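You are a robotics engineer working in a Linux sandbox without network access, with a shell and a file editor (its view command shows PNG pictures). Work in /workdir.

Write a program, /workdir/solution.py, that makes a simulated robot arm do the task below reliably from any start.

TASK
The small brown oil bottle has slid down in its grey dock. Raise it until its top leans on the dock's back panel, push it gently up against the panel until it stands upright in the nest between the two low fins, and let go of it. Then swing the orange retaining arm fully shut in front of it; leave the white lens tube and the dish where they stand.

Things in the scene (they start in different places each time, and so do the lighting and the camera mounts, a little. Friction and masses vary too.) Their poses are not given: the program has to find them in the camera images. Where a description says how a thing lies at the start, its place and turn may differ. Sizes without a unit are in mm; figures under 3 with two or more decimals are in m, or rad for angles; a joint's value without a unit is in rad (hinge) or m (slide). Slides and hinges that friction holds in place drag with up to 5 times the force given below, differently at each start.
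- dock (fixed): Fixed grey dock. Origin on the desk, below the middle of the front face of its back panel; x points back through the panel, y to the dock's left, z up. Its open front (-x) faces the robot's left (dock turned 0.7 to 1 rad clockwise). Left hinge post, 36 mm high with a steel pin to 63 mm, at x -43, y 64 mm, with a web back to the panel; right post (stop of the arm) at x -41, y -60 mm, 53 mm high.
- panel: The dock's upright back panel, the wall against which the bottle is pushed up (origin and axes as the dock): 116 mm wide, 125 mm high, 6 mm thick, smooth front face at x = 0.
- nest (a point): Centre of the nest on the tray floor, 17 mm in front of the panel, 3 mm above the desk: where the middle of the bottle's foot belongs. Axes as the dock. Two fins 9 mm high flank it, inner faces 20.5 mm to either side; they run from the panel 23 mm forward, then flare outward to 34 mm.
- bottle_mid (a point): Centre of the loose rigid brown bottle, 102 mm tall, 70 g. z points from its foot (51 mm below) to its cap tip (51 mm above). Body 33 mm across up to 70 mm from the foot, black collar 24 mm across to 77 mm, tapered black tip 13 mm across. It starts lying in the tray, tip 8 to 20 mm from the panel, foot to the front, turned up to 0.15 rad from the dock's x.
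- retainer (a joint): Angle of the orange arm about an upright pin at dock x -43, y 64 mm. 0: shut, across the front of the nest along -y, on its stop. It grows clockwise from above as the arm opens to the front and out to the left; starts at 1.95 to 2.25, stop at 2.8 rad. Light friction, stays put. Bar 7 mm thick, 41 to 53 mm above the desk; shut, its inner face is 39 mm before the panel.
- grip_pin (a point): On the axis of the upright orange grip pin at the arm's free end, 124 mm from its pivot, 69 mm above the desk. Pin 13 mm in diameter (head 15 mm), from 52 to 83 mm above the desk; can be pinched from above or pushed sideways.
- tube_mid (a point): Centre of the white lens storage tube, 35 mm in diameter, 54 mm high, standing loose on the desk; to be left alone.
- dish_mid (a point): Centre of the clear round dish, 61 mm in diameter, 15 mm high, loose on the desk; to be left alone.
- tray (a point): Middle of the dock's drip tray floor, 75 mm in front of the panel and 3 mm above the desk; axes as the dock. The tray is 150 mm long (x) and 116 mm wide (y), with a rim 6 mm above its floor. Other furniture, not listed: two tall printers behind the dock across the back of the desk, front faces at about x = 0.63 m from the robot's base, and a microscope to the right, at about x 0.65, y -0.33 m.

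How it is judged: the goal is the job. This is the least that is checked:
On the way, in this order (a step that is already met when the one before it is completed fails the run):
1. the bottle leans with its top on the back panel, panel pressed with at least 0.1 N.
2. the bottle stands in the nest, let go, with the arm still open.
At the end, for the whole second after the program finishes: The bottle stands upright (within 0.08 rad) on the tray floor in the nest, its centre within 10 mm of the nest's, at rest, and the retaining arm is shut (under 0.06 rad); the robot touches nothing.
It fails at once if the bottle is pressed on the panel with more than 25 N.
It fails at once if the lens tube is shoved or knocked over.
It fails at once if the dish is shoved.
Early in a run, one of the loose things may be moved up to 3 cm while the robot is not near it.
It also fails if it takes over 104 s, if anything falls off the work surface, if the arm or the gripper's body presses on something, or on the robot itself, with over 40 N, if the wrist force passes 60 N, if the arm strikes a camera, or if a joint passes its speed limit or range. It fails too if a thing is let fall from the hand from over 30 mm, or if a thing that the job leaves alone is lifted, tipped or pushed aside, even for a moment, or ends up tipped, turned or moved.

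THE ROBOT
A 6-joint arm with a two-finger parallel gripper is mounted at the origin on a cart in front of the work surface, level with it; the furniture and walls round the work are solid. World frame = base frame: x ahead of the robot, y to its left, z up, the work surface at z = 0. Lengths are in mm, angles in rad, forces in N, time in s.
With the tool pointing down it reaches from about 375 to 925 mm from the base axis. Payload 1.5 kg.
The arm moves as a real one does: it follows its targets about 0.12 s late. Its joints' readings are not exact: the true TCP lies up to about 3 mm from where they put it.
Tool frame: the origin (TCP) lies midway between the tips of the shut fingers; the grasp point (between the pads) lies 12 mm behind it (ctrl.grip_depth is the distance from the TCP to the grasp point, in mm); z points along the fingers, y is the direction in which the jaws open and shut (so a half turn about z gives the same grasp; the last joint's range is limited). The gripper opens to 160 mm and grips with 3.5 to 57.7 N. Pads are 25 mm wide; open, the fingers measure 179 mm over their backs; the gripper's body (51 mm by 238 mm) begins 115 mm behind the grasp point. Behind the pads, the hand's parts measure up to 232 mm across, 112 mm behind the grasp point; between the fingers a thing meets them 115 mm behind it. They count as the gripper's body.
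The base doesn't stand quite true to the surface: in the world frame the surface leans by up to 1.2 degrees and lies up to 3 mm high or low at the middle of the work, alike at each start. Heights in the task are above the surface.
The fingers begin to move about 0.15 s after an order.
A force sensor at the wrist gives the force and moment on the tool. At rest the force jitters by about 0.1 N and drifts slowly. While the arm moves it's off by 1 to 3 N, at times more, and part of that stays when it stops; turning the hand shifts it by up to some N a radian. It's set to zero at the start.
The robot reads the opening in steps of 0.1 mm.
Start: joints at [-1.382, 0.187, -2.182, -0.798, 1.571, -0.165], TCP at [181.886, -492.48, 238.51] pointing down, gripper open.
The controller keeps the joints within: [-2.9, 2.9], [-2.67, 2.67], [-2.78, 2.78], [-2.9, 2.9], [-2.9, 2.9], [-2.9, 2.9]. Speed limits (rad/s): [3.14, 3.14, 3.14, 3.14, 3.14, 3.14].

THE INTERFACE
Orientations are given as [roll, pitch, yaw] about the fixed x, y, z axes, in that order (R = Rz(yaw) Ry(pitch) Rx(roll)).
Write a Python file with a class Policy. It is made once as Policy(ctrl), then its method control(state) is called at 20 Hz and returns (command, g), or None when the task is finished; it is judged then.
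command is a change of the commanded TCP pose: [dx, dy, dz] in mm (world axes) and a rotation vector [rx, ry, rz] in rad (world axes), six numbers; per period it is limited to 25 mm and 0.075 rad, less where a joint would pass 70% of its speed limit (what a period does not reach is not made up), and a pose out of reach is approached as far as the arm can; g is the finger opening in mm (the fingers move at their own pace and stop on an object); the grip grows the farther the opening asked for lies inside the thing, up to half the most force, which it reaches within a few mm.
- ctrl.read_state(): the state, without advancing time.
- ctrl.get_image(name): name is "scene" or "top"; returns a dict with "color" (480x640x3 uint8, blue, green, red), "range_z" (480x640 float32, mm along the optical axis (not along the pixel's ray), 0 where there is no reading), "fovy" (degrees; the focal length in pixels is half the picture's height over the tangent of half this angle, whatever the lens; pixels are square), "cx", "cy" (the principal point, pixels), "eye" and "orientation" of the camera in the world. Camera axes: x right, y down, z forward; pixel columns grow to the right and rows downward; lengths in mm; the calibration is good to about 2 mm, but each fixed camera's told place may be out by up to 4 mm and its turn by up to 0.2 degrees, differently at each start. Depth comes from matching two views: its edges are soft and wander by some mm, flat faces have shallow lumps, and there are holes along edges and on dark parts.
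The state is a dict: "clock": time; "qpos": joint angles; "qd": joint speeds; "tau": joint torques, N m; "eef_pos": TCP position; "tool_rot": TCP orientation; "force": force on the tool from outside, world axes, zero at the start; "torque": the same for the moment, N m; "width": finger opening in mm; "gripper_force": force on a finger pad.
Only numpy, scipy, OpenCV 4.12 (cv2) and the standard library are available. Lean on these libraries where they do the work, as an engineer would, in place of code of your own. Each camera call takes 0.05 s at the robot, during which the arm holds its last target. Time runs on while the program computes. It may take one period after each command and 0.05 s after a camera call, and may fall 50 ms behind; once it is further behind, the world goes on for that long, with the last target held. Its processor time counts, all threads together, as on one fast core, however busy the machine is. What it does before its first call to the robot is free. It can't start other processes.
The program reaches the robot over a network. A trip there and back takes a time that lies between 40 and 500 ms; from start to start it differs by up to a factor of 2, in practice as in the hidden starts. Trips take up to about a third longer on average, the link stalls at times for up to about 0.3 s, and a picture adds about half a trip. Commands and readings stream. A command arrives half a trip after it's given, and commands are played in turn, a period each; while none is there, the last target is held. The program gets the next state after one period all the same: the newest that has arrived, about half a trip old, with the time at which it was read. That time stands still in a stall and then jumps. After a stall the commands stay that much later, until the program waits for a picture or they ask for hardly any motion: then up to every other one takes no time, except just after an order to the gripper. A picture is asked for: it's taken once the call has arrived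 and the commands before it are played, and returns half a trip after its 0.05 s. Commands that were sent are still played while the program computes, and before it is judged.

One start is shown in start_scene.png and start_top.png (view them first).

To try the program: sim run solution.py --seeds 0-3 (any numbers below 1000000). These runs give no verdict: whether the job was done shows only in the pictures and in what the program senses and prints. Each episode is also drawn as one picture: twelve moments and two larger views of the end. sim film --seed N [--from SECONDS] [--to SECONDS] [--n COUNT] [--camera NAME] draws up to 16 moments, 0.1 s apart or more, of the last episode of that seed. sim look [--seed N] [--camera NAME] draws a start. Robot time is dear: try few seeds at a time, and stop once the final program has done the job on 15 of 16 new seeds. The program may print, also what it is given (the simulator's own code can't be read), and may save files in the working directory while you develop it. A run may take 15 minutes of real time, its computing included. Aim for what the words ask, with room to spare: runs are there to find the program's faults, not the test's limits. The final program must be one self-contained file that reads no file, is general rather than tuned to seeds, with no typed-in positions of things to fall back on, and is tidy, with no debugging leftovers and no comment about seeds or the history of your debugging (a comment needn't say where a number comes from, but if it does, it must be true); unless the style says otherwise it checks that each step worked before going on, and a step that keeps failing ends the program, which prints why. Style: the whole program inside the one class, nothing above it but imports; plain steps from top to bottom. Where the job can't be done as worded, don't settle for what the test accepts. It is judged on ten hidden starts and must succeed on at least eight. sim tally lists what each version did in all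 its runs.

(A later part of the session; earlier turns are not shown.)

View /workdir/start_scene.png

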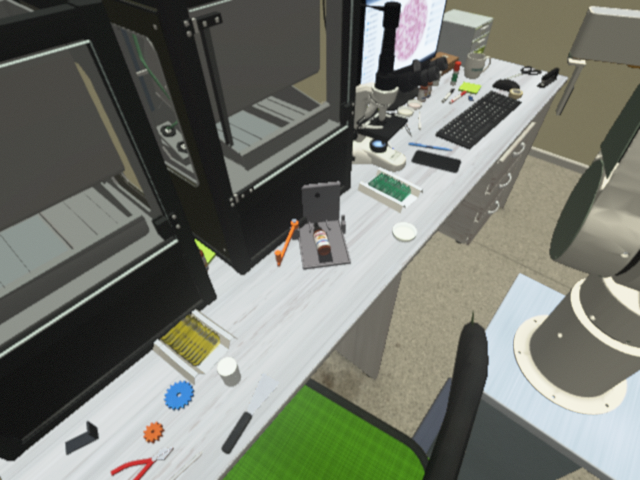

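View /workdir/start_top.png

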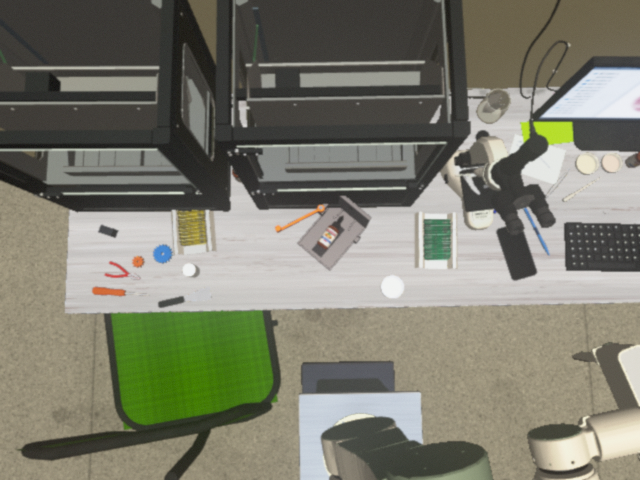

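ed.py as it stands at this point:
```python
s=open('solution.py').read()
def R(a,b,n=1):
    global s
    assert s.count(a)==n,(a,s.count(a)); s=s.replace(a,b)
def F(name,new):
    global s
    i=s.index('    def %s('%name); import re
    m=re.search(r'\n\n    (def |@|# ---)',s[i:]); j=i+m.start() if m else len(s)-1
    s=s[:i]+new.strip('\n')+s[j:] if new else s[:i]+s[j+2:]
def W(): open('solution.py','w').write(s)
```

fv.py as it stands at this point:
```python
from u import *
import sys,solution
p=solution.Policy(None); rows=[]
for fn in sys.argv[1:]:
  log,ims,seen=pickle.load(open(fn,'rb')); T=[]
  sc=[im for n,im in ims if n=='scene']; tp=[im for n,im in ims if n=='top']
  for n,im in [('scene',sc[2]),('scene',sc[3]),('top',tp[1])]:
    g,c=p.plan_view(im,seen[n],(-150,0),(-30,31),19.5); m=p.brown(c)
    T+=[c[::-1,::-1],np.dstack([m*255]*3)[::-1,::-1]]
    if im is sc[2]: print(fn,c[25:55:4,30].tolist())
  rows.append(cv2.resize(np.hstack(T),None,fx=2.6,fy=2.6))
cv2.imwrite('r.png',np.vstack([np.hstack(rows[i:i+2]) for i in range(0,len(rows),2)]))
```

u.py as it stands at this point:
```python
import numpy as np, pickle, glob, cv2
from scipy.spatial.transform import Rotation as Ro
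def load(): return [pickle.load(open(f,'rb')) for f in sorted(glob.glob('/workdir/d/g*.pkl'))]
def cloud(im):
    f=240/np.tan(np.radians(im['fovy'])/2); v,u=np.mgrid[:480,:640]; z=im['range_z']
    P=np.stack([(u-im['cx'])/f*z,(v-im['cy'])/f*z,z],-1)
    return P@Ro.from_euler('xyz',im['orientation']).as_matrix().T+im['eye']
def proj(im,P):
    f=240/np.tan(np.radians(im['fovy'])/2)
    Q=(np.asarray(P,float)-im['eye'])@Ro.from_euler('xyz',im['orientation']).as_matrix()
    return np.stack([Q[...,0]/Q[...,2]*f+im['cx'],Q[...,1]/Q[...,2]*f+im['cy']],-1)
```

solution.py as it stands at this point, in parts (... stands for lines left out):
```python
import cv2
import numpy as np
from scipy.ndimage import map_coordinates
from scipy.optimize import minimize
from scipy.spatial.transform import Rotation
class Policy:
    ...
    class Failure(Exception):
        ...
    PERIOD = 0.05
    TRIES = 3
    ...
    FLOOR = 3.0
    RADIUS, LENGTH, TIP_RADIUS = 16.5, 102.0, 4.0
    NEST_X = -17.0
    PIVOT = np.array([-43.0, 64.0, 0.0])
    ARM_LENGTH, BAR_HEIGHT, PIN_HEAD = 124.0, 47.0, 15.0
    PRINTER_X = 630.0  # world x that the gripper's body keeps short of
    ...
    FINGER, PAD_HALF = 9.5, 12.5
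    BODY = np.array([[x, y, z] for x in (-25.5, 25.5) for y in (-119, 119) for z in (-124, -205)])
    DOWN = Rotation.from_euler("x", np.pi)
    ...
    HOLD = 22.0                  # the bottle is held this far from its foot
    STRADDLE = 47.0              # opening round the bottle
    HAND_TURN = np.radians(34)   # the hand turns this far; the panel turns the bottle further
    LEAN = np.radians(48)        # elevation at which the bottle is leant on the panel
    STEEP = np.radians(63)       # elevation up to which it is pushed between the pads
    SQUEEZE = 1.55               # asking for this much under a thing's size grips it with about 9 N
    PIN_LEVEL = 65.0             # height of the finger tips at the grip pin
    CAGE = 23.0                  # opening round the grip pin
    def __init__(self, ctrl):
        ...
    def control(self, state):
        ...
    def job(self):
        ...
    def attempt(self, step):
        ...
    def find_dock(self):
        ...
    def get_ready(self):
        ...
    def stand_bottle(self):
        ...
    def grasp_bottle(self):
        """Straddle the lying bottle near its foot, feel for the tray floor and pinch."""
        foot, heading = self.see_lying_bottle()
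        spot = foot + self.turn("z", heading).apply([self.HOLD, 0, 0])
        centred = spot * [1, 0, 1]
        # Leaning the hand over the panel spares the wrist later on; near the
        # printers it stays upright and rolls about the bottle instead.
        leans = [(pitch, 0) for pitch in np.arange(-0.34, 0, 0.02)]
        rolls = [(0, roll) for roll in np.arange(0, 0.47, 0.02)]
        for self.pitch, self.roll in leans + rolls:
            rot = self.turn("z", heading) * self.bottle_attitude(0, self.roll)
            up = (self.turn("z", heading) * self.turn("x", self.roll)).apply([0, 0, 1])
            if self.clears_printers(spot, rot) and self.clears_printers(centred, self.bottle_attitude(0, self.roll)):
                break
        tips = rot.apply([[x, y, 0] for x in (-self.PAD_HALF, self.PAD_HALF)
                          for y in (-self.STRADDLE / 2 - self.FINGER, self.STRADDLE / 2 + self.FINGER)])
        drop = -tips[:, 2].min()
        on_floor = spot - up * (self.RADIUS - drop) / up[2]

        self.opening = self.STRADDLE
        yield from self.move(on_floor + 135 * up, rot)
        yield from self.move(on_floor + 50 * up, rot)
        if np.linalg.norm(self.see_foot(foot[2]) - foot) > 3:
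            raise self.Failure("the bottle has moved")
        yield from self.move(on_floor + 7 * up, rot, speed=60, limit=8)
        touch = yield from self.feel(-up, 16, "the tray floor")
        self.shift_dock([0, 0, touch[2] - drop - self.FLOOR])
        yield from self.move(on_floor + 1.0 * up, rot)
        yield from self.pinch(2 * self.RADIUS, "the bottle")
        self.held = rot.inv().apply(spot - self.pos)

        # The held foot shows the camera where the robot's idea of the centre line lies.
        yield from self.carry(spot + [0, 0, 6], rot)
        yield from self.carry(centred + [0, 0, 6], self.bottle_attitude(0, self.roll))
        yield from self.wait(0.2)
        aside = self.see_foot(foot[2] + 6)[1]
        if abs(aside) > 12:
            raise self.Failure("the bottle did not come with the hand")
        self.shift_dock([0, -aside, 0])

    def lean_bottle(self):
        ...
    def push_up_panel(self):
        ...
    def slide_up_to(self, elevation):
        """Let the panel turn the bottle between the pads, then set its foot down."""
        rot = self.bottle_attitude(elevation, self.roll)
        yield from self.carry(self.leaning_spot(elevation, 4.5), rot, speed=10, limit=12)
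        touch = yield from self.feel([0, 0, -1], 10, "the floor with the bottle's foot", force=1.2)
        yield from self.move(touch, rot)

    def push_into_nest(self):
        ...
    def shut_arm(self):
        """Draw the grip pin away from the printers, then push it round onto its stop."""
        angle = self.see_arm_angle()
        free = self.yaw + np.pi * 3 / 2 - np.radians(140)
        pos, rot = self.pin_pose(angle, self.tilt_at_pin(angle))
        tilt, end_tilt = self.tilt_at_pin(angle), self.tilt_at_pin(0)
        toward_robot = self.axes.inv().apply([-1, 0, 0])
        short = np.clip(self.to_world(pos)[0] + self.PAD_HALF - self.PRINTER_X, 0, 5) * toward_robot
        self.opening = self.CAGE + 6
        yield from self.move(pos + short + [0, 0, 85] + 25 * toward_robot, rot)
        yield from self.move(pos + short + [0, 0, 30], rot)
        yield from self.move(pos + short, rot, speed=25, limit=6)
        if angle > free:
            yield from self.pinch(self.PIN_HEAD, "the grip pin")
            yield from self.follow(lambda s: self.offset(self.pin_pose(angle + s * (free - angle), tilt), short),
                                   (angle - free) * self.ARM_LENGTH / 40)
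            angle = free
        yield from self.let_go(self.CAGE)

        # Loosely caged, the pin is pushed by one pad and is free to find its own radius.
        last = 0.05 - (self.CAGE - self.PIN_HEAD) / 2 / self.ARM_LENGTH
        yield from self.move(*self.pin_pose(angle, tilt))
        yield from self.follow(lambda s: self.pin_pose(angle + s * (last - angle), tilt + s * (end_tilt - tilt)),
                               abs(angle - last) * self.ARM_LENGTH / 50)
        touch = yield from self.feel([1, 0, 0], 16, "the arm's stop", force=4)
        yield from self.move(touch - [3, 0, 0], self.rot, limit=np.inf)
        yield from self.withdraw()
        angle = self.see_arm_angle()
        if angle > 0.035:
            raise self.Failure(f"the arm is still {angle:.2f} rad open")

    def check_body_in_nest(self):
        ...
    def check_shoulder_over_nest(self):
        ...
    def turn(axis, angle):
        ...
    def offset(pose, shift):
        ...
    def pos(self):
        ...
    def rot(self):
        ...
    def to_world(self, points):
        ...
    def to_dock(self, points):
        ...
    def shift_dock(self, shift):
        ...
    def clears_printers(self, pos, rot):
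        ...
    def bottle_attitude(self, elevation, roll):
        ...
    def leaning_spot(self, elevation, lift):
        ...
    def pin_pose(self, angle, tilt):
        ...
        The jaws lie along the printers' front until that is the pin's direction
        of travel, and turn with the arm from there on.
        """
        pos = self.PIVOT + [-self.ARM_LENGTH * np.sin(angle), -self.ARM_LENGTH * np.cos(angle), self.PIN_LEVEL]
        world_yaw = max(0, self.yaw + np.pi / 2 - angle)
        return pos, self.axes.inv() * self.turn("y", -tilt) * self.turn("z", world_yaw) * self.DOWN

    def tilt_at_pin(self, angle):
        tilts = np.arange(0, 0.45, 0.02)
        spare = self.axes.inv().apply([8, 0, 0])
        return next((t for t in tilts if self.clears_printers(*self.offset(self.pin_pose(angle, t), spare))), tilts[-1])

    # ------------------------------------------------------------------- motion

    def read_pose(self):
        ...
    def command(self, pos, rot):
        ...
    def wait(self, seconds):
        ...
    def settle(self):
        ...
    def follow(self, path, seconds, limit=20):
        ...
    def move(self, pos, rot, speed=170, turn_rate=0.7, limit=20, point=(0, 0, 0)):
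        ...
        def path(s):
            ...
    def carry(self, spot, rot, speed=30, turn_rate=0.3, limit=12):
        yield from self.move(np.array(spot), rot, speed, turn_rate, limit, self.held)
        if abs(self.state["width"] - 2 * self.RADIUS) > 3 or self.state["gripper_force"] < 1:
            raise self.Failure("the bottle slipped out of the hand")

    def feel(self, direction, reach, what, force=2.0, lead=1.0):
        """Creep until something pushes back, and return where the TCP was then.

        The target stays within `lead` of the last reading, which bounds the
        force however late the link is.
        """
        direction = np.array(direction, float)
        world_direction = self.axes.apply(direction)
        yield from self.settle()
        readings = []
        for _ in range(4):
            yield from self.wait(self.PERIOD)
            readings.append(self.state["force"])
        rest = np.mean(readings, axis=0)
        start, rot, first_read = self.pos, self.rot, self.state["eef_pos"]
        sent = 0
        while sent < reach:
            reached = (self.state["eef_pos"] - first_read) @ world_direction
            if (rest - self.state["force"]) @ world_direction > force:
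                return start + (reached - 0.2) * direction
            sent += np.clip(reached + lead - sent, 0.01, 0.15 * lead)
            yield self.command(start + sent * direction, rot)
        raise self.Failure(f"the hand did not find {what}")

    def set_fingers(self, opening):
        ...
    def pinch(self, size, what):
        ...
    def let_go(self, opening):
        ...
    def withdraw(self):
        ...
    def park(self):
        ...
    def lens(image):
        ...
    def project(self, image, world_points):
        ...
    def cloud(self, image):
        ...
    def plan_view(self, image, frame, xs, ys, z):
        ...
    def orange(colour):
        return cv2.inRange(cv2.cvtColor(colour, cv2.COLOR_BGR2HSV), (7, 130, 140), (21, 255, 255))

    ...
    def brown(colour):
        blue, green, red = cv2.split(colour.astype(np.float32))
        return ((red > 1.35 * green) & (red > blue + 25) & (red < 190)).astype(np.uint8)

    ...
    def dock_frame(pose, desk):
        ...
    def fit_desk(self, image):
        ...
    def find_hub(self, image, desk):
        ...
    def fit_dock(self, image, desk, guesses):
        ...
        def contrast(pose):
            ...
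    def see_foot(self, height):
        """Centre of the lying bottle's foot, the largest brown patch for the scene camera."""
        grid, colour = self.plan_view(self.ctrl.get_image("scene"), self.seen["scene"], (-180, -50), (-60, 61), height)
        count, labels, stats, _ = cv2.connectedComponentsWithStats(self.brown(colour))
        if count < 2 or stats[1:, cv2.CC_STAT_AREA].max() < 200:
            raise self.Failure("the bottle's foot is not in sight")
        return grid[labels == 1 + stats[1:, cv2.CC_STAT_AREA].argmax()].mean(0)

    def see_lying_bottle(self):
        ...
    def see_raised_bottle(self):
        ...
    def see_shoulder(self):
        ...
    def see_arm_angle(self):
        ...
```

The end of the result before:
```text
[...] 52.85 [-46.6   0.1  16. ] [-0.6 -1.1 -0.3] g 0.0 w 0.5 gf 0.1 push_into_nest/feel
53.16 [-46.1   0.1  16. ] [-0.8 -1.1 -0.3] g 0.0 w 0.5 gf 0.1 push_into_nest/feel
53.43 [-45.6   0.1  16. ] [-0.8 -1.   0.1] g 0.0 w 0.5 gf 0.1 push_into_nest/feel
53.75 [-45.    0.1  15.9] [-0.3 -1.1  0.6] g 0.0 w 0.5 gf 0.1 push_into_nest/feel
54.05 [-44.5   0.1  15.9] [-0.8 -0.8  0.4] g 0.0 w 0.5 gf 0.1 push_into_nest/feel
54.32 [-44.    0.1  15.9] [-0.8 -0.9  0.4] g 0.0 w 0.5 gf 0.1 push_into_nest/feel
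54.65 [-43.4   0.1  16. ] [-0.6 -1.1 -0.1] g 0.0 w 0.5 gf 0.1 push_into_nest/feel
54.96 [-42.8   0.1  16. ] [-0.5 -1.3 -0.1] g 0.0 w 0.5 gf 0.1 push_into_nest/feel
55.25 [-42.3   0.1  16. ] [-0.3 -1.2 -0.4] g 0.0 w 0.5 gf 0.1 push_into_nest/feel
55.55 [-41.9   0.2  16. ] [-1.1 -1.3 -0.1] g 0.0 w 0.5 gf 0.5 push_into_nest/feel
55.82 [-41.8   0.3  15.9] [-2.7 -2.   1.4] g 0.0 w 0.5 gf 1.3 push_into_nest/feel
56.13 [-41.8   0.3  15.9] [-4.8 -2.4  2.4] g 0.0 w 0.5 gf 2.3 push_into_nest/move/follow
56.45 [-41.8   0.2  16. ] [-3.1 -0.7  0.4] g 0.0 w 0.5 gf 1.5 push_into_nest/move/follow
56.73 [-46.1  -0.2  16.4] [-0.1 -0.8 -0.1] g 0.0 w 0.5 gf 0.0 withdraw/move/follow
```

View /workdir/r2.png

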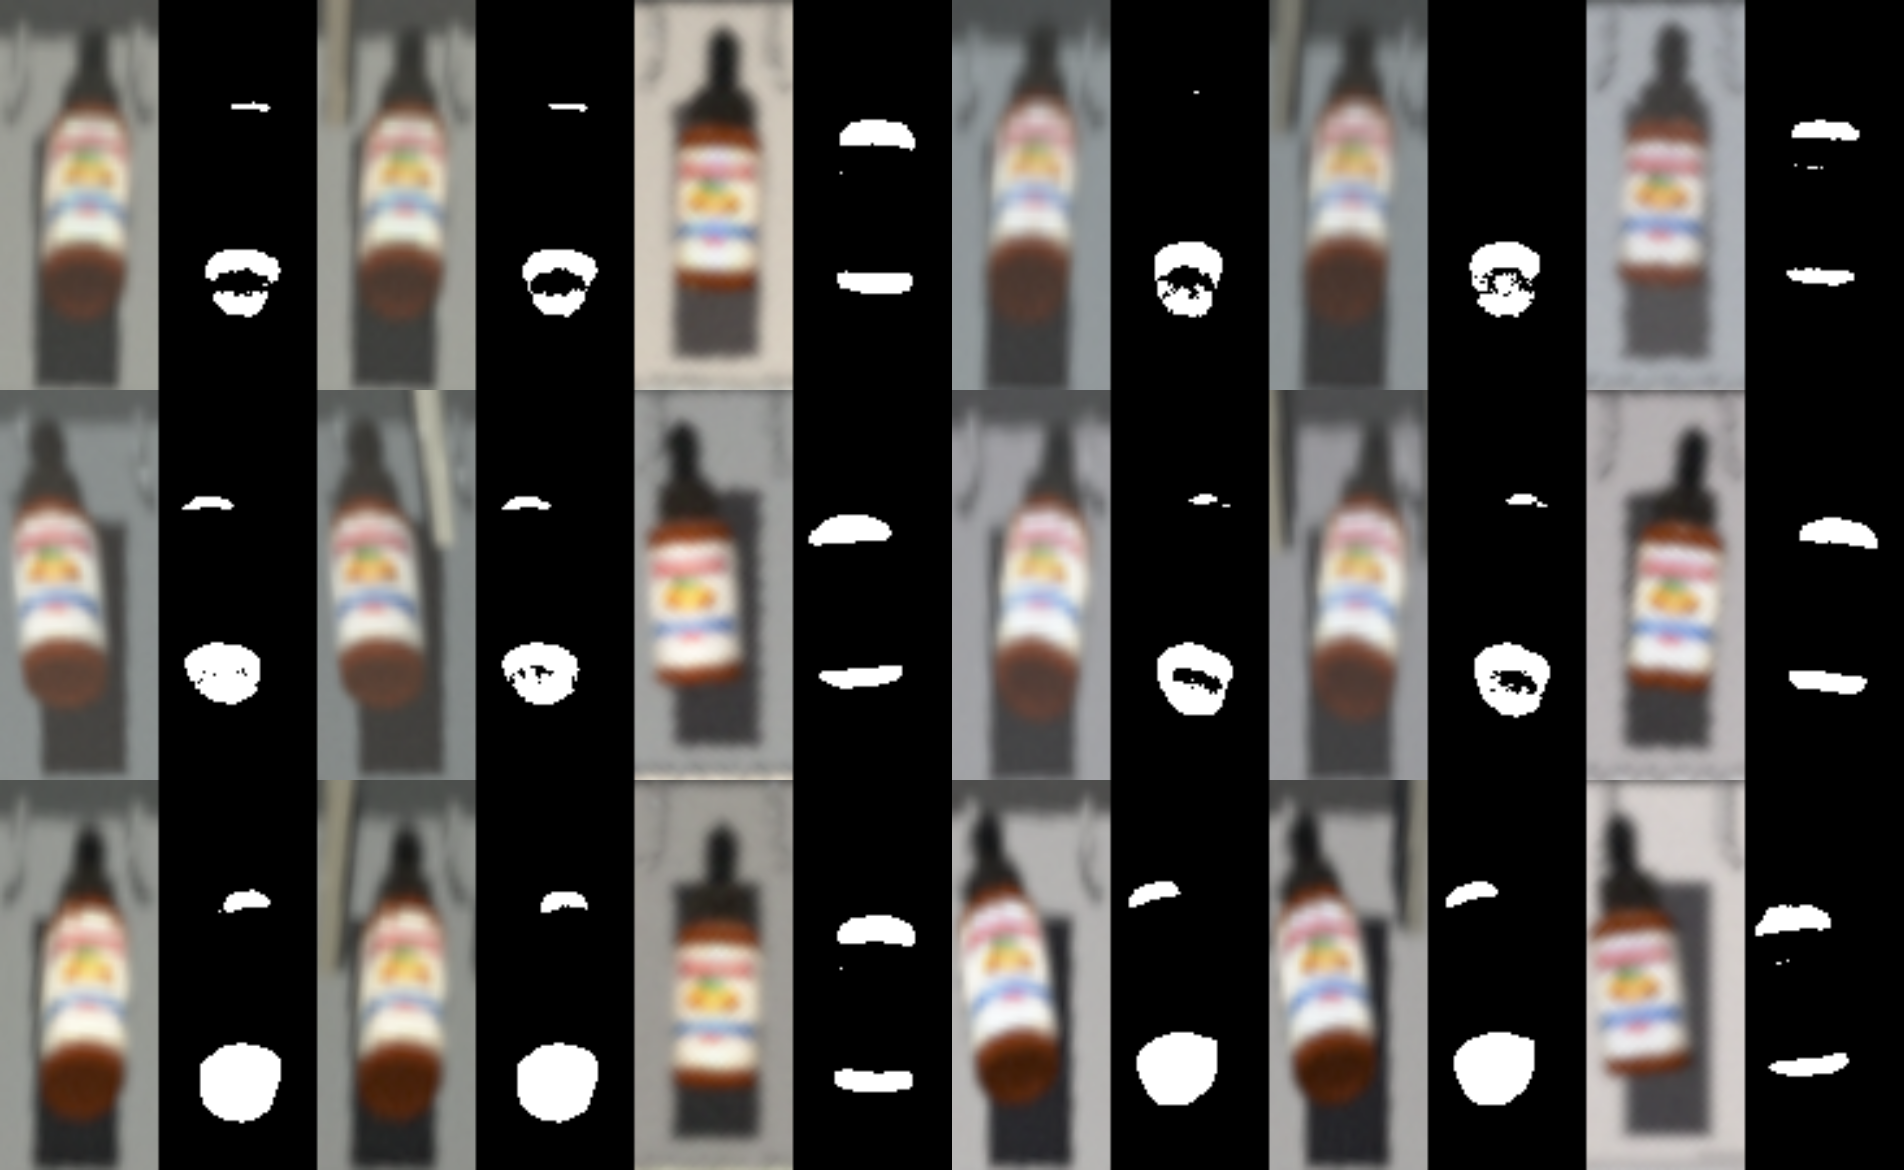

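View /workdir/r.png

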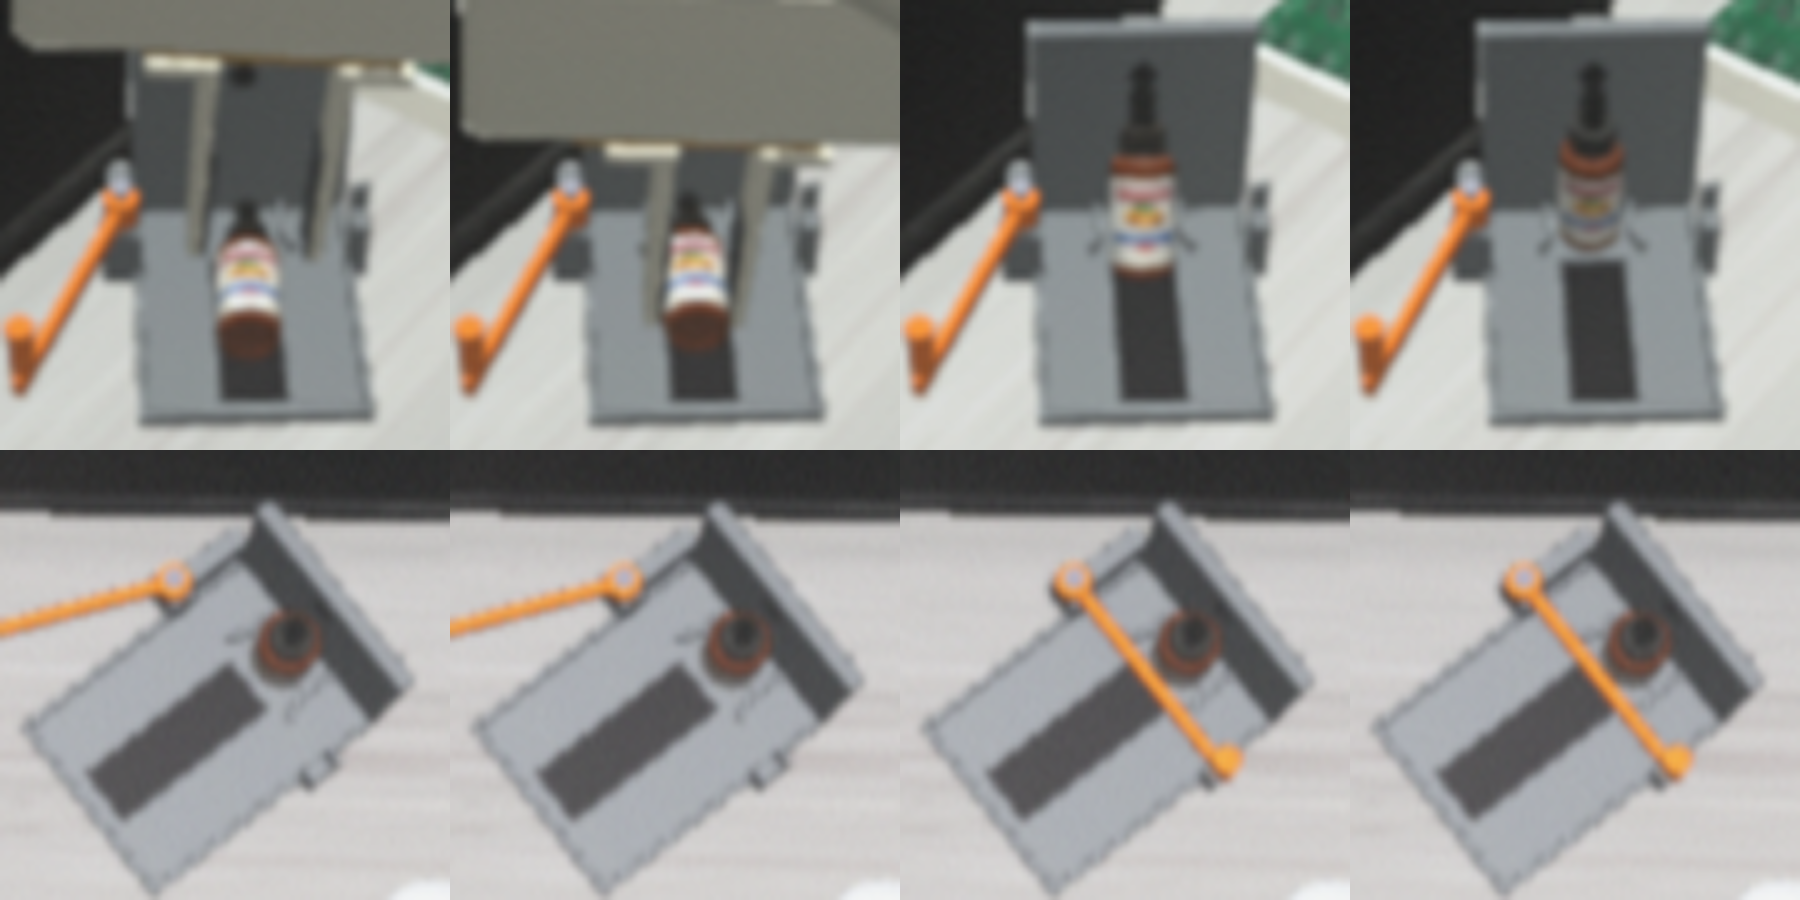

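```bash
cd /workdir; cat > e3.py <<'E'
import ed; from ed import R,F,W
R("""        blue, green, red = cv2.split(colour.astype(np.float32))
        return ((red > 1.35 * green) & (red > blue + 25) & (red < 190)).astype(np.uint8)""",
"""        \"\"\"Judged by differences between the channels, which haze in the picture leaves alone.\"\"\"
        blue, green, red = cv2.split(colour.astype(np.float32))
        return ((red - np.maximum(green, blue) > 4 + 0.1 * red) & (red < 180)).astype(np.uint8)""")
R("(7, 130, 140)","(7, 115, 140)")
R("""        count, labels, stats, _ = cv2.connectedComponentsWithStats(self.brown(colour))
""","""        glass = cv2.morphologyEx(self.brown(colour), cv2.MORPH_CLOSE, np.ones((11, 11), np.uint8))
        count, labels, stats, _ = cv2.connectedComponentsWithStats(glass)
""")
R("(-180, -50), (-60, 61)","(-180, -50), (-56, 57)")
R("- foot) > 3:","- foot) > 4:")
R("""        touch = yield from self.feel([0, 0, -1], 10, "the floor with the bottle's foot", force=1.2)
        yield from self.move(touch, rot)""","""        yield from self.move(self.pos - [2, 0, 0], rot)  # unloads the panel, so that the floor can be felt
        touch = yield from self.feel([0, 0, -1], 12, "the floor with the bottle's foot", force=1.5, lead=1.5)
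        yield from self.move(touch, rot)""")
R("sent, 0.01, 0.15 * lead)","sent, 0.025, 0.15 * lead)")
R("""        The target stays within `lead` of the last reading, which bounds the
        force however late the link is.""","""        The target all but halts once it is `lead` ahead of the last reading,
        which bounds the force when the link is late.""")
R("tilts = np.arange(0, 0.45, 0.02)","tilts = np.arange(-0.14, 0.45, 0.02)")
R("""    def tilt_at_pin(self, angle):
""","""    def tilt_at_pin(self, angle):
        \"\"\"The least tilt that clears the printers; less tilt keeps the wrist away from the chair.\"\"\"
""")
R("self.PIN_HEAD, \"the grip pin\"","self.PIN_HEAD + 0.3, \"the grip pin\"") if 0 else None
W()
E
python3 e3.py
sed -i 's/for d,h in itertools.product(\[.*\],(-.15,))/for d,h in itertools.product([(515,-45,-1),(515,-45,-.7),(515,155,-1),(515,155,-.7),(540,155,-.7),(560,155,-1),(560,155,-.7),(560,-45,-.7),(580,-45,-.7),(608,-45,-1),(608,-45,-.7),(608,155,-1),(608,155,-.7)],(-.15,.15))/' mock.py; python3 mock.py
python3 fv.py d/run_560_88.pkl d/run_574_-35.pkl d/run_523_136.pkl d/run_549_17.pkl d/run_600_104.pkl d/run_571_147.pkl >/dev/null
cat > off.py <<'E'
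from u import *
import solution
np.set_printoptions(precision=1,suppress=True,linewidth=200)
class C:
    def get_image(s,n): return s.im[n]
c=C(); p=solution.Policy(c); rows=[]
for fn in sorted(glob.glob('d/run*.pkl')):
    log,ims,p.seen=pickle.load(open(fn,'rb')); sc=[im for n,im in ims if n=='scene']; tp=[im for n,im in ims if n=='top']
    o=[]
    for i in (0,1,2,3): c.im={'scene':sc[i]}; o.append(p.see_foot(19.5)[:2])
    for i in (0,1): c.im={'scene':sc[2],'top':tp[i]}; o.append(round(p.see_lying_bottle()[1],3))
    try:
        for i in (-4,-1): c.im={'top':tp[i]}; o.append(p.see_shoulder())
    except Exception as e: pass
    print(fn,*o)
    rows.append(cv2.addWeighted(tp[0]['color'],.5,tp[-1]['color'],.5,0)[180:330,130:470])
rows+=[rows[0]*0]*(-len(rows)%4)
cv2.imwrite('r2.png',np.vstack([np.hstack(rows[i:i+4]) for i in range(0,len(rows),4)]))
E
python3 off.py
```

View /workdir/r.png

View /workdir/r2.png

```text
(515, -45, -1) T 59.2 p/r -0.34 0.00 q3 0.24(push_i) q4 0.85(lean_b) q5 1.37(lean_b) chair 106.28(lean_b) p4z 259.06(push_u) printer 20.04(grasp_) low 112.40(grasp_) qd -1.45(withdr)
(515, -45, -1) T 59.0 p/r -0.34 0.00 q3 0.24(push_i) q4 0.85(lean_b) q5 1.37(lean_b) chair 106.28(lean_b) p4z 259.06(push_u) printer 15.40(grasp_) low 112.62(grasp_) qd -1.45(withdr)
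(515, -45, -0.7) T 58.75 p/r -0.34 0.00 q3 0.14(push_i) q4 0.57(lean_b) q5 1.43(lean_b) chair 104.47(shut_a) p4z 246.85(lean_b) printer 40.03(grasp_) low 112.78(grasp_) qd -1.44(withdr)
(515, -45, -0.7) T 58.9 p/r -0.34 0.00 q3 0.14(push_i) q4 0.57(lean_b) q5 1.43(lean_b) chair 104.47(shut_a) p4z 246.85(lean_b) printer 42.58(grasp_) low 113.18(grasp_) qd -1.44(withdr)
(515, 155, -1) T 59.9 p/r -0.34 0.00 q3 0.20(park) q4 1.24(push_u) q5 1.33(lean_b) chair 25.13(lean_b) p4z 278.93(push_u) printer 20.04(grasp_) low 113.56(grasp_) qd -1.45(withdr)
(515, 155, -1) T 59.7 p/r -0.34 0.00 q3 0.20(park) q4 1.24(push_u) q5 1.33(lean_b) chair 25.13(lean_b) p4z 278.93(push_u) printer 15.29(grasp_) low 113.79(grasp_) qd -1.47(withdr)
(515, 155, -0.7) T 59.5 p/r -0.34 0.00 q3 0.20(park) q4 1.00(lean_b) q5 1.36(lean_b) chair 12.51(lean_b) p4z 263.57(push_u) printer 39.98(grasp_) low 114.02(grasp_) qd -1.51(withdr)
(515, 155, -0.7) T 59.55 p/r -0.34 0.00 q3 0.20(park) q4 1.00(lean_b) q5 1.36(lean_b) chair 12.95(lean_b) p4z 263.57(push_u) printer 42.58(grasp_) low 114.37(grasp_) qd -1.51(withdr)
(540, 155, -0.7) T 59.6 p/r -0.34 0.00 q3 0.20(park) q4 1.07(lean_b) q5 1.36(lean_b) chair 26.13(lean_b) p4z 262.65(push_u) printer 15.08(grasp_) low 113.65(grasp_) qd -1.49(withdr)
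(540, 155, -0.7) T 59.6 p/r -0.34 0.00 q3 0.20(park) q4 1.07(lean_b) q5 1.36(lean_b) chair 26.43(lean_b) p4z 262.65(push_u) printer 17.58(grasp_) low 114.04(grasp_) qd -1.49(withdr)
(560, 155, -1) T 60.3 p/r 0.00 0.00 q3 0.20(park) q4 1.22(push_u) q5 0.99(lean_b) chair 25.90(withdr) p4z 233.36(push_u) printer 11.65(grasp_) low 107.05(lean_b) qd -1.46(withdr)
(560, 155, -1) T 60.25 p/r 0.00 0.00 q3 0.20(park) q4 1.22(push_u) q5 0.99(lean_b) chair 25.54(withdr) p4z 232.73(push_u) printer 10.97(grasp_) low 106.50(lean_b) qd -1.46(withdr)
(560, 155, -0.7) T 59.8 p/r -0.22 0.00 q3 0.20(park) q4 0.99(lean_b) q5 1.25(lean_b) chair 19.35(lean_b) p4z 239.34(push_u) printer 10.01(grasp_) low 119.17(grasp_) qd -1.45(withdr)
(560, 155, -0.7) T 59.8 p/r -0.24 0.00 q3 0.20(park) q4 1.01(lean_b) q5 1.27(lean_b) chair 22.44(lean_b) p4z 243.27(push_u) printer 11.94(grasp_) low 118.73(grasp_) qd -1.46(withdr)
(560, -45, -0.7) T 59.1 p/r -0.22 0.00 q3 0.23(withdr) q4 0.55(lean_b) q5 1.35(lean_b) chair 109.35(lean_b) p4z 216.54(lean_b) printer 9.92(grasp_) low 117.99(grasp_) qd -1.44(withdr)
(560, -45, -0.7) T 59.1 p/r -0.24 0.00 q3 0.24(withdr) q4 0.59(lean_b) q5 1.36(lean_b) chair 112.29(lean_b) p4z 221.74(lean_b) printer 11.94(grasp_) low 117.57(grasp_) qd -1.44(withdr)
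(580, -45, -0.7) T 59.25 p/r -0.06 0.00 q3 0.20(withdr) q4 0.38(lean_b) q5 1.24(lean_b) chair 95.97(lean_b) p4z 172.00(push_u) printer 10.85(grasp_) low 102.44(push_i) qd -1.52(withdr)
(580, -45, -0.7) T 59.25 p/r -0.10 0.00 q3 0.21(withdr) q4 0.44(lean_b) q5 1.26(lean_b) chair 100.89(lean_b) p4z 183.62(push_u) printer 11.23(push_i) low 102.44(push_i) qd -1.40(withdr)
(608, -45, -1) T 59.55 p/r 0.00 0.24 q3 0.17(grasp_) q4 0.35(lean_b) q5 1.08(push_i) chair 95.21(lean_b) p4z 148.31(lean_b) printer 10.60(push_i) low 55.18(push_i) qd -1.56(withdr)
(608, -45, -1) T 59.25 p/r 0.00 0.24 q3 0.21(withdr) q4 0.35(lean_b) q5 1.08(push_i) chair 94.81(lean_b) p4z 148.33(lean_b) printer 10.56(grasp_) low 55.18(push_i) qd -1.52(withdr)
(608, -45, -0.7) T 59.6 p/r 0.00 0.00 q3 0.22(withdr) q4 0.40(lean_b) q5 1.19(lean_b) chair 97.97(lean_b) p4z 158.80(push_u) printer 10.08(grasp_) low 62.55(push_i) qd -1.57(withdr)
(608, -45, -0.7) T 59.65 p/r 0.00 0.00 q3 0.23(withdr) q4 0.41(lean_b) q5 1.19(lean_b) chair 98.93(push_i) p4z 157.15(push_u) printer 10.58(grasp_) low 62.55(push_i) qd -1.58(withdr)
(608, 155, -1) T 60.3 p/r 0.00 0.24 q3 0.20(park) q4 0.70(grasp_) q5 1.03(push_i) chair 26.64(lean_b) p4z 181.24(lean_b) printer 10.60(push_i) low 56.38(push_i) qd -1.35(withdr)
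(608, 155, -1) T 60.0 p/r 0.00 0.24 q3 0.20(park) q4 0.75(lean_b) q5 1.03(push_i) chair 26.69(lean_b) p4z 181.24(lean_b) printer 10.57(grasp_) low 56.38(push_i) qd -1.37(withdr)
(608, 155, -0.7) T 60.25 p/r 0.00 0.00 q3 0.20(park) q4 0.91(lean_b) q5 1.05(lean_b) chair 23.34(lean_b) p4z 192.82(push_u) printer 10.08(grasp_) low 63.75(push_i) qd -1.37(withdr)
(608, 155, -0.7) T 60.35 p/r 0.00 0.00 q3 0.20(park) q4 0.90(lean_b) q5 1.05(lean_b) chair 23.61(lean_b) p4z 191.07(push_u) printer 10.58(grasp_) low 63.75(push_i) qd -1.37(withdr)
d/run_523_136.pkl [-109.5    5.1] [-109.5    5. ] [-109.5    5. ] [-109.4    5. ] 0.082 0.082 [-16.5  -0.6] [-16.5  -0.5]
d/run_548_141.pkl [-115.4    4.7] [-115.5    4.6] [-115.5    4.6] [-115.4    4.6] 0.095 0.092 [-16.  -1.] [-16.   -0.5]
d/run_549_17.pkl [-111.7   -1.7] [-111.6   -1.6] [-111.7   -1.7] [-111.6   -1.7] -0.071 -0.07 [-17.  -2.] [-17.  -2.]
d/run_560_88.pkl [-108.3   -1.2] [-108.5   -1.3] [-108.5   -1.2] [-108.4   -1.3] -0.016 -0.016
d/run_571_147.pkl [-111.     4.5] [-111.1    4.5] [-111.1    4.5] [-110.9    4.5] 0.13 0.131 [-16.  -2.] [-16.  -2.]
d/run_574_-35.pkl [-107.7    1.1] [-107.7    1.1] [-107.8    1. ] [-107.7    1.1] -0.045 -0.039 [-18.    0.5] [-18.    0.5]
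d/run_574_75.pkl [-119.     0.8] [-119.1    0.8] [-119.     0.8] [-119.1    0.8] -0.059 -0.055 [-17.   -0.5] [-17.   -0.5]
d/run_576_3.pkl [-118.4   -1.7] [-118.3   -1.7] [-118.4   -1.7] [-118.3   -1.7] -0.077 -0.079 [-17.5  -0.9] [-17.5  -1. ]
d/run_600_104.pkl [-116.8   -0.8] [-116.8   -0.8] [-116.8   -0.8] [-116.6   -0.8] -0.025 -0.023 [-17.5  -1.5] [-17.   -1.5]
d/run_603_4.pkl [-113.3    2.4] [-113.3    2.4] [-113.4    2.4] [-113.3    2.5] -0.099 -0.097 [-18.5  -1. ] [-19.  -1.]
```

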